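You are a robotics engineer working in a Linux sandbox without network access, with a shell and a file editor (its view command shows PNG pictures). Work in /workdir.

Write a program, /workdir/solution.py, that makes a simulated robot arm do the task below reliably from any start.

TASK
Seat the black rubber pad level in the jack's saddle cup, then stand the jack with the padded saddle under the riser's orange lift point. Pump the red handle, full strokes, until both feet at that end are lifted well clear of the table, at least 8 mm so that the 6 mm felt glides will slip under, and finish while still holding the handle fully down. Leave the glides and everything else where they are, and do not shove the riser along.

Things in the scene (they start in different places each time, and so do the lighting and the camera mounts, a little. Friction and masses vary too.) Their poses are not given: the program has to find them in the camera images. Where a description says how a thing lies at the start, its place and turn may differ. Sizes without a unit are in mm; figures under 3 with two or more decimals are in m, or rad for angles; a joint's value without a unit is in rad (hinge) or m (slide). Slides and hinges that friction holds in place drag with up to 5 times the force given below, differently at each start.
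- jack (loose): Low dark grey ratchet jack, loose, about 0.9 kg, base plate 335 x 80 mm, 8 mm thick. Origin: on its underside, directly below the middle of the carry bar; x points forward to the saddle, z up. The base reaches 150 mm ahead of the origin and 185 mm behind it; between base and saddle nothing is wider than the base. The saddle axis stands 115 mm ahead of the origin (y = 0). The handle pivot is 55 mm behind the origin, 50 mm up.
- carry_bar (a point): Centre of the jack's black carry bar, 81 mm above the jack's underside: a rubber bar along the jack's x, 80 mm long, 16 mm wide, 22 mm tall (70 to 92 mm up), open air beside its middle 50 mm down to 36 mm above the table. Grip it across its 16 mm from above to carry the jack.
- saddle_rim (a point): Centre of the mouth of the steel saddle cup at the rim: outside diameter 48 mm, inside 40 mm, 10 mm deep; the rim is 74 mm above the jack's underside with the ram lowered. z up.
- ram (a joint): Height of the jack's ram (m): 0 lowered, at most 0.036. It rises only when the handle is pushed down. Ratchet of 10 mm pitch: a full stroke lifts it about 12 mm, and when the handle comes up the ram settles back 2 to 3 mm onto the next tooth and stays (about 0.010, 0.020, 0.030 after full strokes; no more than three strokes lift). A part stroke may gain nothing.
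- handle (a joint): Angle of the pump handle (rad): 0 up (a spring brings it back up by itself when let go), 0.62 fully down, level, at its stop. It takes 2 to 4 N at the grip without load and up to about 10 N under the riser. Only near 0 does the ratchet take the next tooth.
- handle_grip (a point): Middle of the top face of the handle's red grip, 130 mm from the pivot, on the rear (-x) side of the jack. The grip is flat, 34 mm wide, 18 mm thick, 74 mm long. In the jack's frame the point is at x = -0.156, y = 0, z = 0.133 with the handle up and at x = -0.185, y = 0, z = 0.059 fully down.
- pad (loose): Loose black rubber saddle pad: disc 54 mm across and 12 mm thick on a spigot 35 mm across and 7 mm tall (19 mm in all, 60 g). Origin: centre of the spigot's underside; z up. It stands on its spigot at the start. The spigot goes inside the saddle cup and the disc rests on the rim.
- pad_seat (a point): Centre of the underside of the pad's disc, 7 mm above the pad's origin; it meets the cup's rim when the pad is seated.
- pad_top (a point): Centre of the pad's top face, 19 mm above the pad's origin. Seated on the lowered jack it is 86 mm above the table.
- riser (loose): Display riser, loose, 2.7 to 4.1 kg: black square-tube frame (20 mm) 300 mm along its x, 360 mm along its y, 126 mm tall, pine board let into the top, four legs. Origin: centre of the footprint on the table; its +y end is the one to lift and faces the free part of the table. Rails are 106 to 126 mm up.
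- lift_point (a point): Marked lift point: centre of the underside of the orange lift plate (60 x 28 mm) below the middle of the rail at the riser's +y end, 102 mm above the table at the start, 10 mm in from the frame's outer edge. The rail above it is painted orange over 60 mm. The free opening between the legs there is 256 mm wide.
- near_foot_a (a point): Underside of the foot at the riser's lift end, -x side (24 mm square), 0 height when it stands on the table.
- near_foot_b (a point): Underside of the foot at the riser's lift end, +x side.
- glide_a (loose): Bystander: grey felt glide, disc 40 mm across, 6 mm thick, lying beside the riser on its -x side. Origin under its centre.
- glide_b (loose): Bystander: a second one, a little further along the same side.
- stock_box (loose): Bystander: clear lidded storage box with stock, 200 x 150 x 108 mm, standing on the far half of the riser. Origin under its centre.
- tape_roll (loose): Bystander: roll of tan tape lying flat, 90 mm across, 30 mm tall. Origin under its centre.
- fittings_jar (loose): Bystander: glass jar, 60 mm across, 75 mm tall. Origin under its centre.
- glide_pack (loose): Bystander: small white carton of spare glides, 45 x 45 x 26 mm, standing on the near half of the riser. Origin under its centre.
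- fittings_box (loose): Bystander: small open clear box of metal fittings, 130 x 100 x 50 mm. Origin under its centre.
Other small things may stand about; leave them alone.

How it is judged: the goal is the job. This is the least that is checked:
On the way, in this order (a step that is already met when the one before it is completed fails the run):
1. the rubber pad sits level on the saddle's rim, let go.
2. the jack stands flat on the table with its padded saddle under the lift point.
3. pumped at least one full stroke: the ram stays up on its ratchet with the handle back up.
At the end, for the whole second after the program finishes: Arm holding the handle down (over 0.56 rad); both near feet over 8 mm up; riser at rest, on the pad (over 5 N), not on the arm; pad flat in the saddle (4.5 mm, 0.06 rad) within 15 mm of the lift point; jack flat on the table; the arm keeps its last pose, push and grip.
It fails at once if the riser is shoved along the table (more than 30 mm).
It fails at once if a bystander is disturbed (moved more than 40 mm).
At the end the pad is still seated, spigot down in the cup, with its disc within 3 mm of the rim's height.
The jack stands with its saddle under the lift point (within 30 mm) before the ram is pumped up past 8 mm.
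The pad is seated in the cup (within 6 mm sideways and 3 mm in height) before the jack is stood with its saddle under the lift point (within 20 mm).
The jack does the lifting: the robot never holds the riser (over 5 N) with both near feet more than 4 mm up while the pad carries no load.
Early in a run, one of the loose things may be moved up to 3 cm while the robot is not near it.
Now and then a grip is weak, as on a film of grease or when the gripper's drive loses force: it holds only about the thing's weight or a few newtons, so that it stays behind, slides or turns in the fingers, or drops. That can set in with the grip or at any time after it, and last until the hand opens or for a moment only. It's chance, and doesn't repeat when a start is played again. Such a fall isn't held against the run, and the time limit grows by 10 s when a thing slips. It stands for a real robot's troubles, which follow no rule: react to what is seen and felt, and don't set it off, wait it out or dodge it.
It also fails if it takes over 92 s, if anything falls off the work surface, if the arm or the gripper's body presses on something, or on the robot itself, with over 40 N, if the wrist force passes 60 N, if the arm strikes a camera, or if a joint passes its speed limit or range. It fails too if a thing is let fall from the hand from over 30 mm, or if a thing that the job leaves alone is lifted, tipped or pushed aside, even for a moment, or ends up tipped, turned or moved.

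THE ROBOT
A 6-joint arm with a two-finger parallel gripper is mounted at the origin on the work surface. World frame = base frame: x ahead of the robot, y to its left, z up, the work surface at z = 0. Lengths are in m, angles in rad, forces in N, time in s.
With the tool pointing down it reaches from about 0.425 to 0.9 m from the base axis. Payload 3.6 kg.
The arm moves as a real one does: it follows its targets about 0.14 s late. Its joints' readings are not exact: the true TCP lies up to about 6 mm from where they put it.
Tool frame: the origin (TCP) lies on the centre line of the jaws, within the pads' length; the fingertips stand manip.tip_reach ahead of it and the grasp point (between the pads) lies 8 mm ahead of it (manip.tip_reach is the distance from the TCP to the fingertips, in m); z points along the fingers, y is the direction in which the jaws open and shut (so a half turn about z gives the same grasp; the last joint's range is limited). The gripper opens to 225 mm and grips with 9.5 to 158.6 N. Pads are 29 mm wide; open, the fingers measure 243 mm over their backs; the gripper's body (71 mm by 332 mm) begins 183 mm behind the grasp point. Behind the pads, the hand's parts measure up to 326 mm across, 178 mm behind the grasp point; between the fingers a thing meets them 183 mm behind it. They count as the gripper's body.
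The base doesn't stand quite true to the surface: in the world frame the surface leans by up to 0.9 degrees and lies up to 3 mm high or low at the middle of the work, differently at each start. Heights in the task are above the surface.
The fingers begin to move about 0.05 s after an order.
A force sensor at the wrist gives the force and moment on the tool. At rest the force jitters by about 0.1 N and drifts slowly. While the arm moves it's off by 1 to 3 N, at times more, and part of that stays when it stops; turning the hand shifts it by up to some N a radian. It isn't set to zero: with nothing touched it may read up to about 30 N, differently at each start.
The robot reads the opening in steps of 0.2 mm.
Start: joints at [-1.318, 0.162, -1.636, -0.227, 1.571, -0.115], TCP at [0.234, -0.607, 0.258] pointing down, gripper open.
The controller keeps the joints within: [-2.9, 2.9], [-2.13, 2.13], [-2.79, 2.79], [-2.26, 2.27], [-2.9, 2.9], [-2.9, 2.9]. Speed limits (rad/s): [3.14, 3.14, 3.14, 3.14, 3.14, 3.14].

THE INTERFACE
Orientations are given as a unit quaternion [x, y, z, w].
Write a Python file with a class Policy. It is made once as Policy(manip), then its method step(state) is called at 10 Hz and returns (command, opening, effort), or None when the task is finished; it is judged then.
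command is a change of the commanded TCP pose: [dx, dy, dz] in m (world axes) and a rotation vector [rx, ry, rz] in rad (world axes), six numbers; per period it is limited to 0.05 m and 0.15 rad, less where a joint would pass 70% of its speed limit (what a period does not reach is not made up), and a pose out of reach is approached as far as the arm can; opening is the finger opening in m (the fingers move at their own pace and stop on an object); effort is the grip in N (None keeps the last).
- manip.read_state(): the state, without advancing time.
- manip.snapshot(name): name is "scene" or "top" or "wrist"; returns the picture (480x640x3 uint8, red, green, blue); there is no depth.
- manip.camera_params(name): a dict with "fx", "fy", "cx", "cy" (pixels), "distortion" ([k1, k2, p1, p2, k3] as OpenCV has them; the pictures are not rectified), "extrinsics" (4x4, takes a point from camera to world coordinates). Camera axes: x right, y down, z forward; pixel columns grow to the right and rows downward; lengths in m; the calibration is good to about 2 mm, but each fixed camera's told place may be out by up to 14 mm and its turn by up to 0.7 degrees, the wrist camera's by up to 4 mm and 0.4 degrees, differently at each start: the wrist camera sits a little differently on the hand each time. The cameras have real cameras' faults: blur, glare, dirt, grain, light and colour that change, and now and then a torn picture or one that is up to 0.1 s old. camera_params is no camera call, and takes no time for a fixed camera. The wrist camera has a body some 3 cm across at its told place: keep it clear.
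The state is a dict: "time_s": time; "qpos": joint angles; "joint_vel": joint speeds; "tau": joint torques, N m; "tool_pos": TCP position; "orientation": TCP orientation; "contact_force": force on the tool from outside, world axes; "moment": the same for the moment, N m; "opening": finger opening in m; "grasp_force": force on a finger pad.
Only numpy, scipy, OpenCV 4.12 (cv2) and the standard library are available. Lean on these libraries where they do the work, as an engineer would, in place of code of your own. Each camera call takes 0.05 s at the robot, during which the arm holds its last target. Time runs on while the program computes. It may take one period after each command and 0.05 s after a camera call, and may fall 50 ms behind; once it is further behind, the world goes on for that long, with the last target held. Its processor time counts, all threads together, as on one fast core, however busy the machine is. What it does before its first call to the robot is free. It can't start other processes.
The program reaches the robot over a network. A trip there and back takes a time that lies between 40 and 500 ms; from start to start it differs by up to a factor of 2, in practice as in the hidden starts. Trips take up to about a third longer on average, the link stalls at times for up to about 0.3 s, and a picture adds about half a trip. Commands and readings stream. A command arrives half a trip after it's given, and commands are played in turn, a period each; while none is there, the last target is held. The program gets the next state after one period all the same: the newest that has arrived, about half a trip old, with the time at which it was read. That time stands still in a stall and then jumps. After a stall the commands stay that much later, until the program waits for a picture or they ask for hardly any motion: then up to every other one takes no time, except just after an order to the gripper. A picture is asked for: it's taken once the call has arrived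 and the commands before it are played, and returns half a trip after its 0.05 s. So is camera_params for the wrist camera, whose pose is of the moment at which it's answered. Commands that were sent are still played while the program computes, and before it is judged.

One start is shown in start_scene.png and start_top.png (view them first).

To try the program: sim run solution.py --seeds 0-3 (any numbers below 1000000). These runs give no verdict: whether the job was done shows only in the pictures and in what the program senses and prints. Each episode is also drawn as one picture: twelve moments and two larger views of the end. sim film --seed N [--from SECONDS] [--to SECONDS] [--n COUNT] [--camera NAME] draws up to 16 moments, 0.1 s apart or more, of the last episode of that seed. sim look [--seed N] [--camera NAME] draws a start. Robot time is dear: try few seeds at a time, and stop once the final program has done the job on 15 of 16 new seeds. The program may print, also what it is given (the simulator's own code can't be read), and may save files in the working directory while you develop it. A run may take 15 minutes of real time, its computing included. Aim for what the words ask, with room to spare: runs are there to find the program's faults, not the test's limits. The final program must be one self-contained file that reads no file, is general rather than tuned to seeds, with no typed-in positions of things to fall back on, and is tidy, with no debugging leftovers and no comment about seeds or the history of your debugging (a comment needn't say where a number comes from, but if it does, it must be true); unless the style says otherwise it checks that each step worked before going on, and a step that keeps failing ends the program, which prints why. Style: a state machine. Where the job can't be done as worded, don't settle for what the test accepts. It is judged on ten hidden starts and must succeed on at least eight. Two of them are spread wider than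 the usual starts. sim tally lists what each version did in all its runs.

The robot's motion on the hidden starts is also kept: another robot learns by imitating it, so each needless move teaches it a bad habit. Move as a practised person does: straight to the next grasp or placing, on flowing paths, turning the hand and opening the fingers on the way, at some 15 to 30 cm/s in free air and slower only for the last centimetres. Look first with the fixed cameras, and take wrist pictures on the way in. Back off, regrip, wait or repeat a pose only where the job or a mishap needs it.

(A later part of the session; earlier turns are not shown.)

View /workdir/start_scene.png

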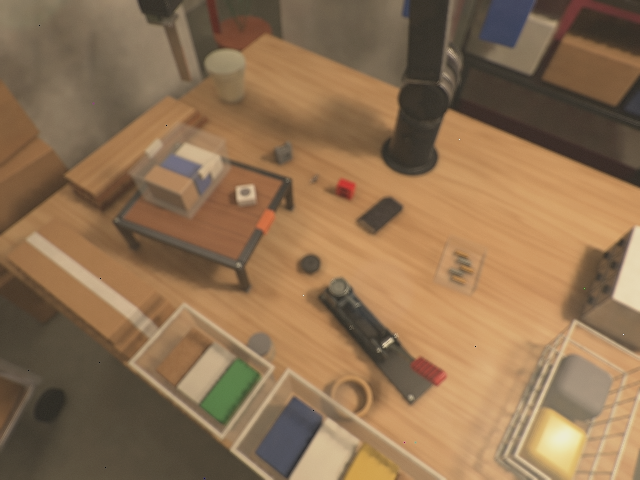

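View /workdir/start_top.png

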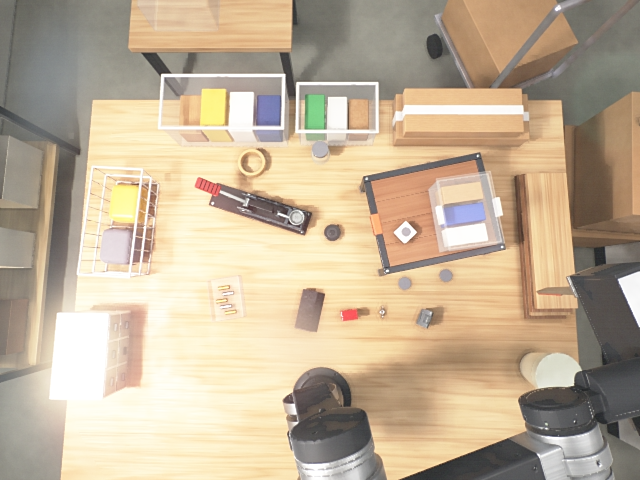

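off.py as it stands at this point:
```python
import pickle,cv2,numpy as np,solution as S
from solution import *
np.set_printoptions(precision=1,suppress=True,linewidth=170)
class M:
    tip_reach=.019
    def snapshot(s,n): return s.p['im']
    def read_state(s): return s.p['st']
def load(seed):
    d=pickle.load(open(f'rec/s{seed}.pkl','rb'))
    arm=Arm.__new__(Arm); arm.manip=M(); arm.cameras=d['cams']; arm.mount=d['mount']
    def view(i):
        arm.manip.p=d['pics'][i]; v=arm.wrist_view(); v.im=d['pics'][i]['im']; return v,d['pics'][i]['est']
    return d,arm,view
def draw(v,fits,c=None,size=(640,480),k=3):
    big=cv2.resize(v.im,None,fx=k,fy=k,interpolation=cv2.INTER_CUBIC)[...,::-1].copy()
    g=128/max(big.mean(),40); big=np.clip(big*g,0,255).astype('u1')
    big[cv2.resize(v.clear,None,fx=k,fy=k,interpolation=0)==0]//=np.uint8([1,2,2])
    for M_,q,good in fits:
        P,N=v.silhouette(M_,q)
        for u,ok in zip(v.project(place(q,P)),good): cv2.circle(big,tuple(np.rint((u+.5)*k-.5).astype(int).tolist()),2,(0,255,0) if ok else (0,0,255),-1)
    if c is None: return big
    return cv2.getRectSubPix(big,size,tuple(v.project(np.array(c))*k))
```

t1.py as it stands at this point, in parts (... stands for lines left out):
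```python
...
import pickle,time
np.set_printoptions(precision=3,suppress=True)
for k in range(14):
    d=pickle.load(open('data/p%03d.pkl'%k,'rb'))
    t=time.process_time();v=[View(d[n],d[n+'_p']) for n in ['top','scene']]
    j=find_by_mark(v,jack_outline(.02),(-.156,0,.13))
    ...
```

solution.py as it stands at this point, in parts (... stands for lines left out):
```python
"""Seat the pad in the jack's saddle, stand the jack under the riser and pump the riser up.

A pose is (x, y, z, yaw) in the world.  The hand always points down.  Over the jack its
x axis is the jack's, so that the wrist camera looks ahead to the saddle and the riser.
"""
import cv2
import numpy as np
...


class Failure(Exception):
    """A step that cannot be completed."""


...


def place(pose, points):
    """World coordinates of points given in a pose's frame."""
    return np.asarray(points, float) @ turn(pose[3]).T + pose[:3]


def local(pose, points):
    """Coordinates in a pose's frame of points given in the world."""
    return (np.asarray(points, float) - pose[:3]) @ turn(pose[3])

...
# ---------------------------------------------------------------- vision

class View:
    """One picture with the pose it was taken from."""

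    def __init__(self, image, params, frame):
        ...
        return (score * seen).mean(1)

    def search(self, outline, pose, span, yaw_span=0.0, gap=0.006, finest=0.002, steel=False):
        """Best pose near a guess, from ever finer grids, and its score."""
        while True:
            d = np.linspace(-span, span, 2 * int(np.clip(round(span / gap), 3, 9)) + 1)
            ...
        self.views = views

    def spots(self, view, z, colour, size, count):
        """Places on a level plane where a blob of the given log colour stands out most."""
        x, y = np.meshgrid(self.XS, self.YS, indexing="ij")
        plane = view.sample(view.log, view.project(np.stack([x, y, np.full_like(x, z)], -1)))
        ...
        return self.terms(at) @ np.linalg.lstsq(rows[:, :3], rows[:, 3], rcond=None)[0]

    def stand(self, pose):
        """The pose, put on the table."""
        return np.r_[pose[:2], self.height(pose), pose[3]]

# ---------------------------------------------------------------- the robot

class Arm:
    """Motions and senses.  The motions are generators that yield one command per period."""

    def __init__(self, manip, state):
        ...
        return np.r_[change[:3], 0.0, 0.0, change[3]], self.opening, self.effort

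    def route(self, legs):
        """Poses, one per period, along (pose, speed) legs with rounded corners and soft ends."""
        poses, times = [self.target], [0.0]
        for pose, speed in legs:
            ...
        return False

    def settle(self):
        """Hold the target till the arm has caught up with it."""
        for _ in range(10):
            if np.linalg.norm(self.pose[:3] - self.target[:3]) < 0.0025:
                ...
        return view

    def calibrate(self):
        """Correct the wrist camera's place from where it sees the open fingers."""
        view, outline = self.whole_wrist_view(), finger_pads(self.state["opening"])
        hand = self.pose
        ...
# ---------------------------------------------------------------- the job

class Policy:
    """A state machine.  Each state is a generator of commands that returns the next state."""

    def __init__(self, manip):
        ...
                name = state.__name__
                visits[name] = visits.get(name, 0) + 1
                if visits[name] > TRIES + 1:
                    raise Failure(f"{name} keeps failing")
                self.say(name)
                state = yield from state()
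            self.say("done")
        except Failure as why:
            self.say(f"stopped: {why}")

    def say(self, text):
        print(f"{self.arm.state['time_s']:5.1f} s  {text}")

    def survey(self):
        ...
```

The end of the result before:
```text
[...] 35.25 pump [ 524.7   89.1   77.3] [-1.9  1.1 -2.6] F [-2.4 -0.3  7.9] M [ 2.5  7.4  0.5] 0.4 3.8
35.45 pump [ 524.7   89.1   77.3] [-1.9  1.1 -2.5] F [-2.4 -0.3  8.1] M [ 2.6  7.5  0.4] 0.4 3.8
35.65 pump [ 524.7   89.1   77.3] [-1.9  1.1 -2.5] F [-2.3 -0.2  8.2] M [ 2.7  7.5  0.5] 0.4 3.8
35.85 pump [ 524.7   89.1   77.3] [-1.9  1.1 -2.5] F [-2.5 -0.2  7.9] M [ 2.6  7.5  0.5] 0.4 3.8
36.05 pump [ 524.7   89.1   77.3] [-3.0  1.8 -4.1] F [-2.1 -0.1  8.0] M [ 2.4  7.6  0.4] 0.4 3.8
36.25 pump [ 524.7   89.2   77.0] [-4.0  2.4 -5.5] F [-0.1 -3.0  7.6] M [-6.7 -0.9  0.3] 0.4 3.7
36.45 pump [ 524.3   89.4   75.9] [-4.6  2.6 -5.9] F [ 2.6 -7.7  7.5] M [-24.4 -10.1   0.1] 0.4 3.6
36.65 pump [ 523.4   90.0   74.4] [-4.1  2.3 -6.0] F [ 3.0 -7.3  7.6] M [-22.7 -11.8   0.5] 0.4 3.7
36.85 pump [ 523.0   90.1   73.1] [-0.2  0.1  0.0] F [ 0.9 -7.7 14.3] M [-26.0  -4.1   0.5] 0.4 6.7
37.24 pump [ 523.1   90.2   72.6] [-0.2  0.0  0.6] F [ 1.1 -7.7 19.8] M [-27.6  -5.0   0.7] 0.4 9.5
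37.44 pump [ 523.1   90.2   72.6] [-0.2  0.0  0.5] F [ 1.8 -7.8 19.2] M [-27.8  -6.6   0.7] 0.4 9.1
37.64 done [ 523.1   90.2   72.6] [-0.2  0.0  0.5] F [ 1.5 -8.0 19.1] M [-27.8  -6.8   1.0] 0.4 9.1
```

```bash
cd /workdir; cat > solution.py <<'E'
"""Seat the pad in the jack's saddle, stand the jack under the riser and pump the riser up.

A pose is (x, y, z, yaw) in the world.  The hand always points down.  Over the jack its
x axis is the jack's, so that the wrist camera looks ahead to the saddle and the riser.
"""
from collections import Counter, namedtuple

import cv2
import numpy as np
from scipy.optimize import least_squares
from scipy.spatial.transform import Rotation

cv2.setNumThreads(1)

PERIOD = 0.1
FAST, BRISK, SLOW, CREEP = 0.28, 0.18, 0.07, 0.012      # m/s
TURN_RATE = 1.0                                         # rad/s
MAX_VISITS = 5                                          # of any one state

PAD_RADIUS, PAD_SEAT, PAD_TOP = 0.027, 0.007, 0.019
SADDLE_X, RIM_Z, RIM_RADIUS = 0.115, 0.074, 0.024
SEATED_Z = RIM_Z - PAD_SEAT
BAR_Z, BAR_WIDTH = 0.081, 0.016
PIVOT_X, PIVOT_Z, HANDLE_TRAVEL, GRIP_FACE = -0.055, 0.050, 0.62, 0.009
RAIL_Z = 0.126
FINGER_HALF_WIDTH = 0.0145

PAD_OPENING, BAR_OPENING, CLEAR_OPENING = 0.082, 0.046, 0.064
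LIGHT_GRIP, FIRM_GRIP = 12.0, 80.0      # N; a light grip slides before a touch gets hard
TIP_CLEARANCE = 0.008       # fingertips above the table when taking the pad
CARRY_HEIGHT = 0.008        # half of the gap between the seated pad and the lift plate
PUSH_RADIUS = 0.135         # where the fingertips' rear edge rides on the handle
SEAT_TOLERANCE = 0.0045     # pad's axis from the cup's
STAND_TOLERANCE = 0.008     # saddle's axis from the lift point
STROKES = 3                 # two are taken up by the ratchet, the last is held


class Failure(Exception):
    """A step that cannot be completed."""


# ---------------------------------------------------------------- geometry

def turn(yaw):
    c, s = np.cos(yaw), np.sin(yaw)
    return np.array([[c, -s, 0.0], [s, c, 0.0], [0.0, 0.0, 1.0]])


def wrap(angle):
    return (angle + np.pi) % (2 * np.pi) - np.pi


def place(pose, points):
    """World coordinates of points given in a pose's frame."""
    return np.asarray(points, float) @ turn(pose[3]).T + pose[:3]


def local(pose, points):
    """Coordinates in a pose's frame of points given in the world."""
    return (np.asarray(points, float) - pose[:3]) @ turn(pose[3])


def shifted(pose, x=0.0, y=0.0, z=0.0):
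    return np.r_[place(pose, (x, y, z)), pose[3]]


def at_height(pose, z):
    return np.r_[pose[:2], z, pose[3]]


def apart(a, b):
    return float(np.hypot(a[0] - b[0], a[1] - b[1]))


def off_box(pose, point, back, front, half_width):
    """Level distance of a point from a rectangle that lies along a pose's x axis."""
    x, y, _ = local(pose, (point[0], point[1], 0.0))
    return np.hypot(max(x - front, back - x, 0.0), max(abs(y) - half_width, 0.0))


def tool_frame(state):
    frame = np.eye(4)
    frame[:3, :3] = Rotation.from_quat(state["orientation"]).as_matrix()
    frame[:3, 3] = state["tool_pos"]
    return frame


def tool_pose(state):
    frame = tool_frame(state)
    return np.r_[frame[:3, 3], np.arctan2(frame[1, 0], frame[0, 0])]


def on_grip(radius, angle=0.0):
    """x and z in the jack's frame of a point on the top face of the handle's grip."""
    c, s = np.cos(HANDLE_TRAVEL - angle), np.sin(HANDLE_TRAVEL - angle)
    return PIVOT_X - radius * c + GRIP_FACE * s, PIVOT_Z + radius * s + GRIP_FACE * c


class Table:
    """The table's plane as the arm measures it, by least squares over the heights seen or felt."""

    def __init__(self):
        self.rows = list(np.diag([1 / 0.006, 1 / 0.009, 1 / 0.009, 0.0])[:3])

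    @staticmethod
    def terms(at):
        return np.array([1.0, at[0] - 0.55, at[1]])

    def add_height(self, point, sigma):
        self.rows.append(np.r_[self.terms(point), point[2]] / sigma)

    def add_rise(self, start, end, rise, sigma):
        self.rows.append(np.r_[self.terms(end) - self.terms(start), rise] / sigma)

    def height(self, at):
        rows = np.array(self.rows)
        return self.terms(at) @ np.linalg.lstsq(rows[:, :3], rows[:, 3], rcond=None)[0]

    def stand(self, pose):
        """The pose, put on the table."""
        return at_height(pose, self.height(pose))


# ---------------------------------------------------------------- outlines
# One row per point on an edge: x, y, z and the outward normal, in the thing's own frame.

def edge(a, b, normal, step=0.012):
    count = max(2, int(np.linalg.norm(np.subtract(a, b)) / step) + 1)
    return np.hstack([np.linspace(a, b, count), np.tile([*normal, 0.0], (count, 1))])


def circle(radius, z, count=48):
    angle = np.arange(count) * 2 * np.pi / count
    normal = np.c_[np.cos(angle), np.sin(angle), np.zeros(count)]
    return np.hstack([radius * normal + (0, 0, z), normal])


def grip_outline():
    (x0, z0), (x1, z1) = on_grip(0.093), on_grip(0.167)
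    return np.vstack([edge((x0, s * 0.017, z0), (x1, s * 0.017, z1), (0, s), 0.008) for s in (-1, 1)]
                     + [edge((x, -0.012, z), (x, 0.012, z), (n, 0), 0.004) for x, z, n in ((x0, z0, 1), (x1, z1, -1))])


def finger_outline(opening):
    """The fingers' red pads as the wrist camera sees them, in the hand's pose."""
    parts = []
    for s in (-1, 1):
        y = s * opening / 2
        parts += [edge((x, y, 0.0), (x, y, 0.07), (np.sign(x), 0), 0.013) for x in (-0.014, 0.014)]
        parts += [edge((-0.009, y, z), (0.009, y, z), (0, s * np.sign(z)), 0.002) for z in (-0.0155, 0.0895)]
    return np.vstack(parts)


PAD = circle(PAD_RADIUS - 0.0004, PAD_TOP - 0.001)      # its top edge is rounded
PAD_FAR_SIDE = PAD[PAD[:, 3] < 0.2]                     # the wall facing the camera mirrors the table
RIM = circle(RIM_RADIUS, 0.0)
GRIP = grip_outline()
JACK = np.vstack(
    [edge((-0.18, s * 0.04, 0.008), (0.145, s * 0.04, 0.008), (0, s)) for s in (-1, 1)]
    + [edge((x, -0.036, 0.008), (x, 0.036, 0.008), (np.sign(x), 0), 0.004) for x in (-0.185, 0.15)])
# The riser's pose is taken below its lift point, with x pointing in under the board.
RISER = np.vstack([part for s in (-1, 1) for part in (
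    edge((-0.01, s * 0.036, RAIL_Z), (-0.01, s * 0.125, RAIL_Z), (-1, 0)),
    edge((0.01, s * 0.036, RAIL_Z), (0.01, s * 0.125, RAIL_Z), (1, 0)),
    edge((-0.006, s * 0.03, RAIL_Z), (0.006, s * 0.03, RAIL_Z), (0, -s), 0.003),
    edge((0.0, s * 0.15, RAIL_Z), (0.16, s * 0.15, RAIL_Z), (0, s), 0.01),
    edge((0.02, s * 0.13, RAIL_Z), (0.14, s * 0.13, RAIL_Z), (0, -s), 0.01))])

# How the colour changes across an edge, going outward: a score from -1 to 1 for the change in
# log red, green and blue, and a strength for the change in plain values.
Contrast = namedtuple("Contrast", "score strength")
ON_WOOD = Contrast(lambda r, g, b: 0.65 * np.tanh(r / 0.45) + 0.35 * np.tanh((g - b) / 0.15),
                   lambda r, g, b: r - 0.6 * b)
STEEL = Contrast(lambda r, g, b: np.tanh(-b / 0.6), lambda r, g, b: -b)
RED = Contrast(lambda r, g, b: np.tanh((g - r) / 0.3), lambda r, g, b: g - 0.7 * r)
ANY = Contrast(lambda r, g, b: np.tanh(np.abs(g) / 0.15), lambda r, g, b: np.abs(g))
BLEED = 0.4                 # pixels by which the bright side of an edge spreads


# ---------------------------------------------------------------- vision

class View:
    """One picture with the pose it was taken from."""

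    def __init__(self, image, params, frame):
        self.frame = np.asarray(frame, float)
        self.focal = np.array([params["fx"], params["fy"]])
        self.centre = np.array([params["cx"], params["cy"]])
        self.radial = np.asarray(params["distortion"][:2], float)
        self.rgb = cv2.GaussianBlur(cv2.medianBlur(image, 3).astype(np.float32), (0, 0), 0.7)
        self.log = np.log(self.rgb + 10)
        self.clear = np.ones(image.shape[:2], np.uint8)

    def project(self, points):
        p = (points - self.frame[:3, 3]) @ self.frame[:3, :3]
        xy = p[..., :2] / p[..., 2:]
        r2 = np.minimum(xy[..., :1] ** 2 + xy[..., 1:] ** 2, 2.0)
        return xy * (1 + r2 * (self.radial[0] + r2 * self.radial[1])) * self.focal + self.centre

    @staticmethod
    def sample(image, pixels):
        return cv2.remap(image, pixels.astype(np.float32), None, cv2.INTER_LINEAR)

    def hide(self, points, margin):
        """Leave the convex hull of some world points, and a margin in pixels, out of later fits."""
        hull = cv2.convexHull(np.rint(self.project(points)).astype(np.int32))
        cv2.fillConvexPoly(self.clear, hull, 0)
        cv2.polylines(self.clear, [hull], True, 0, 2 * margin)

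    def match(self, outline, poses, gap, contrast=ON_WOOD):
        """Share of the outline that shows at each pose, comparing colours gap to either side."""
        c, s = np.cos(poses[:, 3:]), np.sin(poses[:, 3:])
        sides, seen = [], 1
        for sign in (1, -1):
            x, y, z = (outline[:, :3] + sign * gap * outline[:, 3:]).T
            pixels = self.project(np.stack([c * x - s * y, s * x + c * y, 0 * c + z], -1) + poses[:, None, :3])
            sides.append(self.sample(self.log, pixels))
            seen = seen * self.sample(self.clear, pixels)
        return (contrast.score(*np.moveaxis(sides[0] - sides[1], -1, 0)) * seen).mean(1)

    def search(self, outline, pose, span, yaw_span=0.0, gap=0.005, finest=0.002, contrast=ON_WOOD):
        """Best pose near a guess, from ever finer grids, and its score."""
        while True:
            d = np.linspace(-span, span, 2 * int(np.clip(round(span / gap), 3, 14)) + 1)
            yaws = np.linspace(-yaw_span, yaw_span, 5 if yaw_span else 1)
            poses = pose + np.stack(np.meshgrid(d, d, [0.0], yaws), -1).reshape(-1, 4)
            score = self.match(outline, poses, gap, contrast)
            pose = poses[score.argmax()]
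            if d[1] - d[0] < finest:
                return pose, score.max()
            span, yaw_span, gap = 1.3 * (d[1] - d[0]), yaw_span / 2, max(gap / 2, finest)

    def refine(self, outline, guess, lateral, height=1e-6, yaw=1e-6, reach=4.0, contrast=ON_WOOD):
        """Fit an outline to the edges within reach (pixels), trusting the guess to the given errors.

        Returns the pose and which points of the outline fit.
        """
        sigma = np.array([lateral, lateral, height, yaw])
        along = np.arange(-reach - 1, reach + 1.01, 0.25)
        points, normals = outline[:, :3], outline[:, 3:]
        pose = guess
        for _ in range(3):
            pixels = self.project(place(pose, points))
            across = self.project(place(pose, points + 0.001 * normals)) - pixels
            across /= np.linalg.norm(across, axis=1, keepdims=True)
            rays = pixels[:, None] + along[:, None] * across[:, None]
            profile = self.sample(self.rgb, rays)
            change = profile[:, 8:] - profile[:, :-8]
            strength = contrast.strength(*np.moveaxis(change, -1, 0))
            peak = strength.argmax(1)
            use = (self.sample(self.clear, rays).all(1) & (strength.max(1) > 3)
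                   & (peak > 0) & (peak < strength.shape[1] - 1))
            if use.sum() < 6:
                return pose, use
            brighter = np.sign(change[np.arange(len(peak)), peak].sum(1))
            seen = pixels + (along[4:-4][peak] + BLEED * brighter)[:, None] * across

            def miss(p):
                return ((self.project(place(p, points)) - seen) * across).sum(1)

            fit = least_squares(lambda u: np.r_[miss(guess + u * sigma)[use] / 0.7, u],
                                (pose - guess) / sigma, loss="soft_l1", xtol=1e-3, ftol=1e-3)
            pose = guess + fit.x * sigma
        return pose, use & (np.abs(miss(pose)) < 1.2)


class Survey:
    """Rough poses from a search of the whole table in views that need not agree exactly."""

    GRID = np.meshgrid(np.arange(0.2, 0.95, 0.004), np.arange(-0.65, 0.65, 0.004), indexing="ij")

    def __init__(self, *views):
        self.views = views

    def spots(self, view, z, colour, size, count):
        """Places on a level plane where a blob of the given log colour stands out most."""
        x, y = self.GRID
        pixels = view.project(np.stack([x, y, np.full_like(x, z)], -1))
        plane = view.sample(view.log, pixels) @ np.float32(colour)
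        blob = cv2.GaussianBlur(plane, (0, 0), size) - cv2.GaussianBlur(plane, (0, 0), size + 5)
        top = (blob >= cv2.dilate(blob, np.ones((11, 11), np.uint8))) & (view.sample(view.clear, pixels) > 0)
        return np.c_[x[top], y[top]][np.argsort(-blob[top])[:count]]

    def agree(self, outline, guesses, yaw_span):
        """The guess that the views back best, and its score."""
        best = None, -1.0
        for guess in guesses:
            poses, scores = zip(*(view.search(outline, guess, 0.024, yaw_span, 0.006, 0.005) for view in self.views))
            if np.mean(scores) > best[1]:
                best = np.average(poses, 0, np.maximum(scores, 0.01) ** 2), np.mean(scores)
        return best

    def marked(self, outline, mark_x, mark_z):
        """A dark thing that carries a red or orange mark on its x axis."""
        yaws = np.radians(np.arange(-180, 180, 3.0))
        guesses = []
        for view in self.views:
            found = []
            for x, y in self.spots(view, mark_z, (1, -1, 0), 2.5, 20):
                poses = np.c_[x - mark_x * np.cos(yaws), y - mark_x * np.sin(yaws), 0 * yaws, yaws]
                score = view.match(outline[::2], poses, 0.009)
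                found.append((poses[score.argmax()], score.max()))
            guesses += [pose for pose, _ in sorted(found, key=lambda f: -f[1])[:2]]
        return self.agree(outline[::2], guesses, 0.06)

    def pad(self, allowed):
        guesses = []
        for view in self.views:
            found = [view.search(PAD[::2], np.r_[xy, 0, 0], 0.006, finest=0.005)
                     for xy in self.spots(view, PAD_TOP, (-1, 0, 0), 4, 50) if allowed(xy)]
            guesses += [pose for pose, _ in sorted(found, key=lambda f: -f[1])[:3]]
        return self.agree(PAD[::2], guesses, 0.0)


# ---------------------------------------------------------------- the robot

class Arm:
    """Motions and senses.  The motions are generators that yield one command per period."""

    def __init__(self, manip, state):
        self.manip, self.state = manip, state
        self.target = tool_pose(state)
        self.opening, self.effort = state["opening"], LIGHT_GRIP
        self.cameras = {name: manip.camera_params(name) for name in ("top", "scene", "wrist")}
        self.mount = np.linalg.inv(tool_frame(state)) @ self.cameras["wrist"]["extrinsics"]

    @property
    def pose(self):
        return tool_pose(self.state)

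    @property
    def width(self):
        return self.state["opening"]

    @property
    def push(self):
        """Upward force on the tool, the sensor's offset included."""
        return self.state["contact_force"][2]

    def command(self, pose):
        change = pose - self.target
        self.target = np.array(pose, float)
        return np.r_[change[:3], 0.0, 0.0, change[3]], self.opening, self.effort

    def route(self, legs):
        """Poses, one per period, along (pose, speed) legs with rounded corners and soft ends."""
        poses, times = [self.target], [0.0]
        for pose, speed in legs:
            change = pose - poses[-1]
            change[3] = wrap(change[3])
            poses.append(poses[-1] + change)
            times.append(times[-1] + max(np.linalg.norm(change[:3]) / speed, abs(change[3]) / TURN_RATE, 1e-3))
        ticks = np.arange(-3, times[-1] / PERIOD + 4) * PERIOD
        window = np.array([1, 2, 2, 1]) / 6
        return np.stack([np.convolve(np.interp(ticks, times, column), window, "valid")
                         for column in np.transpose(poses)], 1)[1:]

    def move(self, *legs, until=lambda: False):
        """Follow the legs; returns True if until() cut the motion short."""
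        for pose in self.route(legs):
            if until():
                return True
            yield self.command(pose)
        return False

    def wait(self, done, periods=10):
        """Hold the target till done(); returns whether that came in time."""
        for _ in range(periods):
            if done():
                return True
            yield self.command(self.target)
        return done()

    def settle(self):
        """Hold the target till the arm has caught up with it."""
        yield from self.wait(lambda: np.linalg.norm(self.pose[:3] - self.target[:3]) < 0.007
                             and np.abs(self.state["joint_vel"]).max() < 0.035)

    def feel_down(self, floor, limit):
        """Creep down till the upward force passes limit; returns the height there, or None.

        The arm is stiff, so it only goes on while readings come in, and stops pushing at once.
        """
        heard = None
        for _ in range(60):
            z = self.pose[2]
            if self.push > limit:
                yield self.command(at_height(self.target, z))
                return z
            if z < floor or self.target[2] < floor - 0.01:
                break
            fresh, heard = self.state["time_s"] != heard, self.state["time_s"]
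            yield self.command(shifted(self.target, z=-fresh * CREEP * PERIOD))
        return None

    def grasp(self, size, effort):
        """Close the fingers; returns whether they stopped on something of that size."""
        self.opening, self.effort = 0.0, effort
        yield from self.wait(lambda: self.width < size - 0.005
                             or (self.width < size + 0.003 and self.state["grasp_force"] > 2), 15)
        yield self.command(self.target)
        return abs(self.width - size) < 0.004

    def release(self, opening):
        self.opening = opening
        yield from self.wait(lambda: self.width > opening - 0.008, 15)

    def fixed_view(self, name):
        return View(self.manip.snapshot(name), self.cameras[name], self.cameras[name]["extrinsics"])

    def whole_wrist_view(self):
        image = self.manip.snapshot("wrist")
        self.state = self.manip.read_state()
        return View(image, self.cameras["wrist"], tool_frame(self.state) @ self.mount)

    def wrist_view(self):
        """A wrist picture with the fingers and the hand's body left out."""
        view = self.whole_wrist_view()
        half = self.width / 2
        sections = ((-self.manip.tip_reach, FINGER_HALF_WIDTH, 0.009), (0.17, 0.02, 0.045))
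        for side in (-1, 1):
            view.hide(place(self.pose, [(x, side * y, z) for z, wide, thick in sections
                                        for x in (-wide, wide) for y in (half, half + thick)]), 3)
        view.hide(place(self.pose, [(x, y, 0.175) for x in (-0.036, 0.039) for y in (-0.12, 0.12)]), 3)
        return view

    def calibrate(self):
        """Correct the wrist camera's place from where it sees the open fingers."""
        view, outline = self.whole_wrist_view(), finger_outline(self.width)
        hand = self.pose
        for reach in (9, 3):
            hand, fits = view.refine(outline, hand, 0.003, 0.003, 0.005, reach, RED)
        error = (hand[:3] - self.pose[:3]) @ tool_frame(self.state)[:3, :3]
        if fits.mean() > 0.5 and np.abs(error).max() < 0.006:
            self.mount[:3, 3] -= error


# ---------------------------------------------------------------- the job

class Policy:
    """A state machine.  Each state is a generator of commands that returns the next state."""

    def __init__(self, manip):
        self.manip = manip
        self.arm = None
        self.table = Table()
        self.jack = self.riser = self.pad = self.cup = None     # last known poses
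        self.held = None            # the pad's origin in the hand's pose
        self.unloaded = None        # upward force with nothing in the hand
        self.stand_height = None    # of the hand above the table when the held jack stands
        self.heading = None         # of the jack under the riser
        self.visits = Counter()
        self.program = self.run()

    def step(self, state):
        self.arm = self.arm or Arm(self.manip, state)
        self.arm.state = state
        return next(self.program, None)

    def run(self):
        state = self.survey
        try:
            while state:
                name = state.__name__
                self.visits[name] += 1
                if self.visits[name] > MAX_VISITS:
                    raise Failure(f"{name} keeps failing")
                self.say(name)
                state = yield from state()
            self.say("done: the riser is up and the handle is held down")
        except Failure as why:
            self.say(f"stopped: {why}")

    def say(self, text):
        print(f"{self.arm.state['time_s']:5.1f} s  {text}")

    def retry(self, why, state):
        self.say(why)
        return state

    # ------------------------------------------------------------ finding things

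    def off_jack(self, point):
        return off_box(self.jack, point, -0.185, 0.15, 0.04)

    def off_riser(self, point):
        return off_box(self.riser, point, -0.01, 0.35, 0.15)

    def free_for_pad(self, point):
        return np.hypot(*point[:2]) > 0.33 and self.off_jack(point) > 0.01 and self.off_riser(point) > 0

    def pad_yaw(self, pad):
        """The turn nearest the hand's at which the open fingers clear the jack and the riser."""
        def cost(change):
            hand = np.r_[pad[:3], self.arm.target[3] + change]
            tips, shafts = (place(hand, [(x, s * y, 0) for x in (-0.016, 0.016) for s in (-1, 1)])
                            for y in (PAD_OPENING / 2 + 0.01, PAD_OPENING / 2 + 0.04))
            room = min(0.02, *map(self.off_jack, tips), *map(self.off_riser, shafts))
            return 0.003 * abs(change) - room
        return self.arm.target[3] + min(np.linspace(-1.5, 1.5, 21), key=cost)

    def see_riser(self, sigma):
        """Update the riser and the table from a wrist picture; returns whether the riser showed."""
        view = self.arm.wrist_view()
        riser, _ = view.search(RISER, self.table.stand(self.riser), 0.045, 0.05, 0.006)
        riser, fits = view.refine(RISER, riser, 0.005, 0.008, 0.03, 5)
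        if fits.sum() < 20 or abs(riser[2]) > 0.015:
            return False
        self.riser = riser
        self.table.add_height(riser, sigma)
        return True

    def survey(self):
        """Find the jack, the riser and the pad with the fixed cameras."""
        arm = self.arm
        if self.visits["survey"] == 1:
            arm.calibrate()
        survey = Survey(arm.fixed_view("top"), arm.fixed_view("scene"))
        self.jack, jack_score = survey.marked(JACK, *on_grip(0.13))
        self.riser, riser_score = survey.marked(RISER, 0.0, RAIL_Z)
        if min(jack_score, riser_score) > 0.3:
            self.pad, pad_score = survey.pad(self.free_for_pad)
            if pad_score > 0.35:
                return self.look_at_riser
        yield arm.command(arm.target)
        return self.retry("the fixed cameras do not show everything", self.survey)

    def look_at_riser(self):
        """Cross to the pad, measuring the riser's end, and with it the table's height, on the way."""
        arm = self.arm
        arm.opening = PAD_OPENING
        rough = self.riser
        x, y, _ = local(rough, self.pad[:3])
        look = shifted(rough, x=np.clip(x, -0.115, -0.08), y=np.clip(y, -0.07, 0.07), z=0.18)
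        back = np.r_[arm.target[:2] - look[:2], 0, 0] / apart(arm.target, look)
        yield from arm.move((at_height(look + 0.22 * back, 0.285), FAST), (look, FAST))
        yield from arm.settle()
        if not (self.see_riser(0.003) or self.see_riser(0.003)):
            raise Failure("the wrist camera does not show the riser")
        if apart(self.riser, rough) < 0.02:         # the fixed cameras' error, shared by all three
            for thing in (self.jack, self.pad):
                thing[:2] += self.riser[:2] - rough[:2]
        return self.aim_at_pad

    # ------------------------------------------------------------ the pad

    def aim_at_pad(self):
        arm = self.arm
        arm.opening = PAD_OPENING
        guess = self.table.stand(np.r_[self.pad[:3], self.pad_yaw(self.pad)])
        crowded = self.off_riser(guess) < 0.045 or self.off_jack(guess) < 0.045
        yield from arm.move((shifted(guess, z=0.15 if crowded else 0.10), BRISK))
        yield from arm.settle()
        view = arm.wrist_view()
        pad, score = view.search(PAD, guess, 0.05, gap=0.004)
        pad, fits = view.refine(PAD_FAR_SIDE, pad, 0.002)
        if score < 0.25 or fits.sum() < 8:
            return self.retry("the pad is not where it was", self.find_pad)
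        self.pad = np.r_[pad[:3], self.pad_yaw(pad)]
        return self.take_pad

    def take_pad(self):
        arm = self.arm
        grasp = shifted(self.pad, z=TIP_CLEARANCE + self.manip.tip_reach)
        limit = arm.push + 8
        blocked = yield from arm.move((shifted(grasp, z=0.03), BRISK), (grasp, SLOW), until=lambda: arm.push > limit)
        if not blocked:
            yield from arm.wait(lambda: arm.push > limit or arm.pose[2] < grasp[2] + 0.004, 5)
        if blocked or arm.push > limit:
            self.table.add_height(shifted(arm.pose, z=-self.manip.tip_reach), 0.006)
            yield arm.command(shifted(arm.pose, z=0.01))
            return self.retry("the fingers met something", self.find_pad)
        if not (yield from arm.grasp(2 * PAD_RADIUS, LIGHT_GRIP)):
            return self.retry("the fingers did not close on the pad", self.find_pad)
        view = arm.wrist_view()
        guess = at_height(shifted(arm.pose, x=local(arm.pose, self.pad[:3])[0]), self.pad[2])
        on_table = self.pad[2] < RIM_Z / 2
        pad, fits = view.refine(PAD_FAR_SIDE, guess, 0.0015, contrast=ON_WOOD if on_table else ANY)
        self.held = local(arm.pose, (pad if fits.sum() >= 8 else guess)[:3])
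        return self.carry_pad

    def dropped_pad(self):
        """Whether the fingers have lost the pad; till then its pose follows the hand."""
        if self.arm.width < 2 * PAD_RADIUS - 0.006:
            return True
        self.lost_at = self.arm.pose
        return False

    def carry_pad(self):
        """Bring the pad over the saddle, a little behind it so that the cup shows, and find the cup."""
        arm = self.arm
        start = arm.target
        look = shifted(self.table.stand(self.jack), x=SADDLE_X - 0.026, z=RIM_Z + 0.038 - self.held[2])
        legs = [(look, BRISK)]
        if start[2] < look[2] - 0.02:
            change = np.r_[look[:3] - start[:3], wrap(look[3] - start[3])]
            share = max(0.0, 1 - 0.13 / max(apart(start, look), 1e-3)) if self.off_jack(start) > 0.08 else 0.0
            legs = [(shifted(start, z=0.02), BRISK), (at_height(start + share * change, look[2] - 0.008), FAST)] + legs
        if not (yield from arm.move(*legs, until=self.dropped_pad)):
            yield from arm.settle()
        if self.dropped_pad():
            return self.retry("the pad slipped out", self.find_pad)

        view = arm.wrist_view()
        pad = shifted(arm.pose, *self.held)
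        view.hide(place(pad, np.vstack([PAD, circle(PAD_RADIUS, PAD_SEAT)])[:, :3]), 2)
        jack, _ = view.search(JACK, self.table.stand(self.jack), 0.05, 0.05)
        jack, fits = view.refine(JACK, jack, 0.005, yaw=0.02)
        if fits.sum() < 12:
            return self.retry("the jack does not show", self.carry_pad)
        self.jack = self.table.stand(jack)
        cup, _ = view.search(RIM, shifted(self.jack, x=SADDLE_X, z=RIM_Z), 0.005, 0.0, 0.002, 0.001, STEEL)
        self.cup, fits = view.refine(RIM, cup, 0.003, reach=3, contrast=STEEL)
        if fits.sum() < 13:
            return self.retry("too little of the cup shows", self.carry_pad)
        return self.seat_pad

    def seat_pad(self):
        arm = self.arm
        seat = shifted(np.r_[self.cup[:3], arm.target[3]], *(-self.held - (0, 0, PAD_SEAT)))
        dropped = yield from arm.move((shifted(seat, z=0.024), SLOW), (shifted(seat, z=0.010), SLOW),
                                      until=self.dropped_pad)
        touch = None if dropped else (yield from arm.feel_down(seat[2] - 0.008, arm.push + 6))
        if touch is None or self.dropped_pad():
            yield from arm.release(PAD_OPENING)
            return self.retry("the pad was lost over the saddle", self.check_pad)
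        early = touch - seat[2]
        print('early', early, arm.pose - seat)
        if abs(early) < 0.005 and self.pad[2] < RIM_Z / 2:
            rise = self.table.height(self.cup) - self.table.height(self.pad) + early
            self.table.add_rise(self.pad, self.cup, rise, 0.0015)
        yield from arm.release(CLEAR_OPENING + 0.006)
        return self.check_pad

    def check_pad(self):
        """Look at the saddle on the way to the carry bar."""
        arm = self.arm
        look = shifted(self.table.stand(self.jack), x=0.025, z=0.135)
        yield from arm.move((at_height(arm.target, max(arm.target[2], look[2] - 0.005)), BRISK), (look, BRISK))
        yield from arm.settle()
        view = arm.wrist_view()
        seated = shifted(self.table.stand(self.jack), x=SADDLE_X, z=SEATED_Z)
        _, bare = view.search(RIM, shifted(seated, z=PAD_SEAT), 0.004, 0.0, 0.002, 0.001, STEEL)
        pad, score = view.search(PAD, seated, 0.02, 0.0, 0.0015, 0.001, ANY)
        view.hide(place(pad, PAD[:, :3]), 2)
        jack, fits = view.refine(JACK, self.table.stand(self.jack), 0.002, yaw=0.03, reach=5)
        if fits.sum() >= 12:
            self.jack = self.table.stand(jack)
        print('check', bare, score, local(self.jack, pad[:3]), fits.sum())
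        if bare > 0.45:
            return self.retry("the cup is empty", self.find_pad)
        if apart(pad, shifted(self.jack, x=SADDLE_X)) > SEAT_TOLERANCE:
            self.pad = shifted(pad, z=0.002)
            arm.opening = PAD_OPENING
            yield from arm.move((at_height(self.pad, look[2]), BRISK))
            return self.retry("the pad is not down in the cup", self.take_pad)
        return self.take_jack

    def find_pad(self):
        """Look for the pad from above where it was last, then with the fixed cameras."""
        arm = self.arm
        last = getattr(self, "lost_at", self.pad)
        arm.opening = 0.12
        legs = [(np.r_[last[:2], 0.19, arm.target[3]], BRISK)]
        if arm.target[2] < 0.13:
            legs.insert(0, (at_height(arm.target, 0.13), BRISK))
        yield from arm.move(*legs)
        yield from arm.settle()
        for look in (arm.wrist_view, lambda: arm.fixed_view("scene"), lambda: arm.fixed_view("top")):
            pad, score = Survey(look()).pad(lambda xy: self.free_for_pad(xy) and apart(xy, last) < 0.25)
            print('find', pad, score)
            if score > 0.55:
                self.pad = pad
                return self.aim_at_pad
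        return self.retry("the pad is not on the table", self.check_pad)

    # ------------------------------------------------------------ the jack

    def take_jack(self):
        arm = self.arm
        arm.opening = BAR_OPENING
        grasp = shifted(self.jack, z=BAR_Z + 0.003)
        legs = [(shifted(grasp, z=0.028), BRISK), (grasp, 0.1)]
        if local(self.jack, arm.target[:3])[0] < -0.06:     # coming from over the handle
            legs.insert(0, (shifted(self.jack, x=-0.04, z=0.175), BRISK))
        limit = arm.push + 8
        if (yield from arm.move(*legs, until=lambda: arm.push > limit)):
            yield arm.command(shifted(arm.pose, z=0.01))
            return self.retry("the fingers met something", self.check_jack)
        self.unloaded = arm.push
        if not (yield from arm.grasp(BAR_WIDTH, FIRM_GRIP)):
            return self.retry("the fingers did not close on the bar", self.check_jack)
        self.stand_height = arm.pose[2] - self.table.height(self.jack)
        yield from arm.move((at_height(arm.target, arm.pose[2] + CARRY_HEIGHT), SLOW))
        if not (yield from arm.wait(lambda: self.unloaded - arm.push > 5, 8)):
            return self.retry("the jack stayed behind", self.check_jack)
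        way = self.riser - self.jack
        self.heading = self.riser[3] + np.clip(wrap(np.arctan2(way[1], way[0]) - self.riser[3]), -0.25, 0.25)
        return self.carry_jack

    def stand(self, short=0.0, height=0.0):
        """The hand's pose with the held jack's saddle under the lift point, or short of it."""
        jack = shifted(np.r_[self.riser[:3], self.heading], x=-SADDLE_X - short)
        return shifted(self.table.stand(jack), z=self.stand_height + height)

    def carry(self, *legs):
        """Move with the jack; returns False if its weight goes or it strikes something."""
        arm = self.arm
        side, light = arm.state["contact_force"][:2], 0

        def mishap():
            nonlocal light
            light = light + 1 if self.unloaded - arm.push < 3 else 0
            if not light:
                self.jack = self.table.stand(arm.pose)
            return light >= 3 or apart(arm.state["contact_force"], side) > 15

        return not (yield from arm.move(*legs, until=mishap))

    def carry_jack(self):
        """Carry the jack just clear of the table till the saddle is at the riser's rail."""
        arm = self.arm
        legs = [(self.stand(0.012, CARRY_HEIGHT), 0.1)]
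        if apart(arm.target, self.stand()) > 0.09:
            legs.insert(0, (self.stand(0.07, CARRY_HEIGHT), BRISK))
        for _ in range(2):
            if not (yield from self.carry(*legs)):
                return self.retry("the jack slipped", self.check_jack)
            yield from arm.settle()
            if self.see_riser(0.0015):
                return self.set_jack
            legs = [(self.stand(-0.015, CARRY_HEIGHT), SLOW)]
        return self.retry("the lift point does not show, going by the earlier picture", self.set_jack)

    def set_jack(self):
        arm = self.arm
        goal = at_height(self.stand(), arm.target[2] - 0.002)
        if apart(goal, arm.target) > 0.02 and not (yield from self.carry((goal, SLOW))):
            return self.retry("the jack slipped", self.check_jack)
        arm.effort = LIGHT_GRIP
        yield from arm.move((goal, SLOW))
        if (yield from arm.feel_down(goal[2] - 0.016, self.unloaded - 3)) is None:
            raise Failure("the jack does not come down on the table")
        self.jack = self.table.stand(arm.pose)
        return self.check_jack

    def check_jack(self):
        """Let go, and measure where the jack stands from above its handle."""
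        arm = self.arm
        yield from arm.release(CLEAR_OPENING)
        look = shifted(self.jack, x=-0.145, z=0.185)
        legs = [(look, BRISK)]
        if arm.target[2] < look[2] - 0.02:
            up = at_height(arm.target, self.jack[2] + 0.125)
            legs = [(up, BRISK), (at_height(shifted(up, x=-0.07), look[2]), FAST)] + legs
        yield from arm.move(*legs)
        yield from arm.settle()
        view = arm.wrist_view()
        jack, red = view.search(GRIP, self.jack, 0.06, gap=0.004, contrast=RED)
        if red < 0.3:
            self.jack = shifted(self.jack, x=-0.03)
            return self.retry("the handle does not show", self.check_jack)
        view.hide(place(jack, GRIP[:, :3]), 3)
        grip = on_grip(0.13)[0]
        poses = np.array([shifted(shifted(jack, x=grip) + (0, 0, 0, a), x=-grip) for a in np.arange(-0.4, 0.4, 0.01)])
        jack, fits = view.refine(JACK, poses[view.match(JACK, poses, 0.004).argmax()], 0.003, yaw=0.03, reach=5)
        print('P5', red, fits.sum(), local(self.jack, jack[:3]), local(self.riser, place(jack, (SADDLE_X, 0, 0))))
        if fits.sum() < 20:
            return self.retry("the jack does not show", self.check_jack)
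        self.jack = self.table.stand(jack)
        miss = apart(shifted(self.jack, x=SADDLE_X), self.riser)
        if miss > STAND_TOLERANCE:
            return self.retry(f"the saddle is {1000 * miss:.0f} mm from the lift point", self.take_jack)
        return self.pump

    # ------------------------------------------------------------ the handle

    def on_handle(self, angle, above=0.0):
        """The hand's pose with the shut fingertips on the grip."""
        x, z = on_grip(PUSH_RADIUS, angle)
        return shifted(self.jack, x=x + FINGER_HALF_WIDTH, z=z + self.manip.tip_reach + above)

    def stroke(self, first):
        """Push the handle round to its stop; returns the fingers' load early in the stroke."""
        arm = self.arm
        high, low = self.on_handle(0.12)[2], self.on_handle(0.30)[2]
        loads = []

        def jammed():
            if low < arm.pose[2] < high:
                loads.append(arm.state["grasp_force"])
            return arm.push > self.unloaded + 22

        stop = self.on_handle(HANDLE_TRAVEL)
        arc = [(self.on_handle(angle), 0.11) for angle in np.linspace(0, 0.5, 8)]
        yield from arm.move(*arc, (shifted(stop, z=0.005 if first else 0.001), SLOW), until=jammed)
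        touch = yield from arm.feel_down(stop[2] - 0.012, self.unloaded + (8 if first else 13))
        if touch is None or touch > stop[2] + (0.01 if first else 0.004):
            raise Failure("the handle does not go down to its stop")
        print('stop', touch - stop[2], np.median(loads))
        if first:
            self.jack[2] += touch - stop[2]
        return np.median(loads) if loads else 0.0

    def pump(self):
        """Full strokes, till one that bears the riser from its start, which is then held."""
        arm = self.arm
        self.unloaded = arm.push
        arm.opening = 0.0
        yield from arm.wait(lambda: arm.width < CLEAR_OPENING - 0.015)
        yield from arm.move((self.on_handle(0.0, 0.008), SLOW))
        idle = yield from self.stroke(first=True)
        for count in range(2, STROKES + 3):
            arc = [(self.on_handle(angle), 0.15) for angle in np.linspace(0.55, 0, 8)]
            yield from arm.move(*arc, (self.on_handle(0.0, 0.008), 0.1))
            load = yield from self.stroke(first=False)
            if count >= STROKES and load > idle + 0.7:
                return None
        raise Failure("the jack does not take up the riser's weight")
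E
cat > t7.py <<'E'
from off import *
import time
np.set_printoptions(precision=3,suppress=True)
for k in range(14):
    d=pickle.load(open('data/p%03d.pkl'%k,'rb')); t=time.process_time()
    sv=Survey(*[View(d[n],d[n+'_p'],d[n+'_p']['extrinsics']) for n in ['top','scene']])
    P=Policy(None); P.jack,a=sv.marked(JACK,*on_grip(.13)); P.riser,b=sv.marked(RISER,0,RAIL_Z); p,c=sv.pad(P.free_for_pad)
    print(k,P.jack,'%.2f'%a,P.riser,'%.2f'%b,p,'%.2f'%c,'%.2f'%(time.process_time()-t))
np.set_printoptions(precision=1)
for seed in (3,21,22,23,24):
    d,arm,view=load(seed)
    v,e=view(7); seated=shifted(e['jack'],x=SADDLE_X,z=SEATED_Z)
    _,bare=v.search(RIM,shifted(seated,z=PAD_SEAT),.004,0,.002,.001,STEEL)
    pad,sc=v.search(PAD,seated,.02,0,.0015,.001,ANY)
    g=np.arange(-.02,.0201,.001); poses=seated+np.stack(np.meshgrid(g,g,[0.],[0.]),-1).reshape(-1,4); m=v.match(PAD,poses,.001,ANY)
    far=np.hypot(*(poses-pad)[:,:2].T)>.004
    print(seed,'%.2f %.2f %.2f'%(bare,sc,m[far].max()),local(seated,pad[:3])*1e3)
    v,e=view(9); j,r=v.search(GRIP,e['jack'],.06,gap=.004,contrast=RED); print('   ',r,local(e['jack'],j[:3])*1e3)
import glob
for f in glob.glob('d2/*.pkl'):
    d=pickle.load(open(f,'rb')); n,im,p,st=d['pics'][5]; v=View(im,p,p['extrinsics'])
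    print(v.search(RIM,shifted(d['j'],x=SADDLE_X,z=RIM_Z-.005),.02,0,.002,.001,STEEL)[1])
E
python3 t7.py
```

```text
0 [ 0.487  0.203  0.    -1.876] 0.70 [ 0.55  -0.186  0.    -1.535] 0.73 [ 0.494 -0.019  0.     0.   ] 0.81 0.21
1 [ 0.532  0.161  0.    -1.661] 0.55 [ 0.549 -0.216  0.    -1.668] 0.76 [ 0.519 -0.096  0.     0.   ] 0.78 0.19
2 [ 0.491  0.271  0.    -1.96 ] 0.69 [ 0.524 -0.169  0.    -1.266] 0.80 [ 0.537 -0.086  0.     0.   ] 0.79 0.19
3 [ 0.539  0.317  0.    -1.391] 0.65 [ 0.522 -0.216  0.    -1.407] 0.83 [ 0.551 -0.072  0.     0.   ] 0.75 0.19
4 [ 0.586  0.199  0.    -1.197] 0.71 [ 0.556 -0.178  0.    -1.588] 0.71 [0.415 0.021 0.    0.   ] 0.70 0.19
5 [ 0.494  0.258  0.    -1.842] 0.68 [ 0.541 -0.231  0.    -1.723] 0.75 [ 0.534 -0.084  0.     0.   ] 0.80 0.18
6 [ 0.542  0.231  0.    -1.646] 0.67 [ 0.544 -0.2    0.    -1.461] 0.79 [ 0.599 -0.006  0.     0.   ] 0.77 0.19
7 [ 0.509  0.255  0.    -1.15 ] 0.73 [ 0.57  -0.117  0.    -1.422] 0.77 [0.563 0.029 0.    0.   ] 0.81 0.19
8 [ 0.578  0.183  0.    -1.674] 0.68 [ 0.533 -0.22   0.    -1.446] 0.59 [ 0.544 -0.01   0.     0.   ] 0.75 0.19
9 [ 0.595  0.251  0.    -1.399] 0.63 [ 0.556 -0.151  0.    -1.668] 0.77 [ 0.521 -0.019  0.     0.   ] 0.77 0.19
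10 [ 0.586  0.244  0.    -1.533] 0.72 [ 0.614 -0.174  0.    -1.842] 0.77 [0.481 0.049 0.    0.   ] 0.82 0.19
11 [ 0.445  0.269  0.    -1.337] 0.65 [ 0.534 -0.175  0.    -1.869] 0.62 [ 0.58  -0.091  0.     0.   ] 0.66 0.18
12 [ 0.503  0.204  0.    -1.726] 0.68 [ 0.564 -0.151  0.    -1.451] 0.57 [ 0.497 -0.006  0.     0.   ] 0.72 0.19
13 [ 0.566  0.27   0.    -1.45 ] 0.69 [ 0.504 -0.166  0.    -1.216] 0.71 [ 0.595 -0.031  0.     0.   ] 0.78 0.18
3 0.06 0.73 0.65 [4.5 0.  0. ]
    0.6475322 [-8.2  5.9  0. ]
21 0.09 0.74 0.58 [-2.5  3.3  0. ]
    0.671728 [-1.3  1.9  0. ]
22 0.07 0.65 0.53 [2.7 1.7 0. ]
    0.7315518 [-0.   1.9  0. ]
23 0.15 0.73 0.57 [-0.4  3.2  0. ]
    0.85882545 [-1.8  0.3  0. ]
24 0.09 0.77 0.59 [3.5 0.5 0. ]
    0.6709983 [-2.   1.7  0. ]
0.6924456
0.6955974
```

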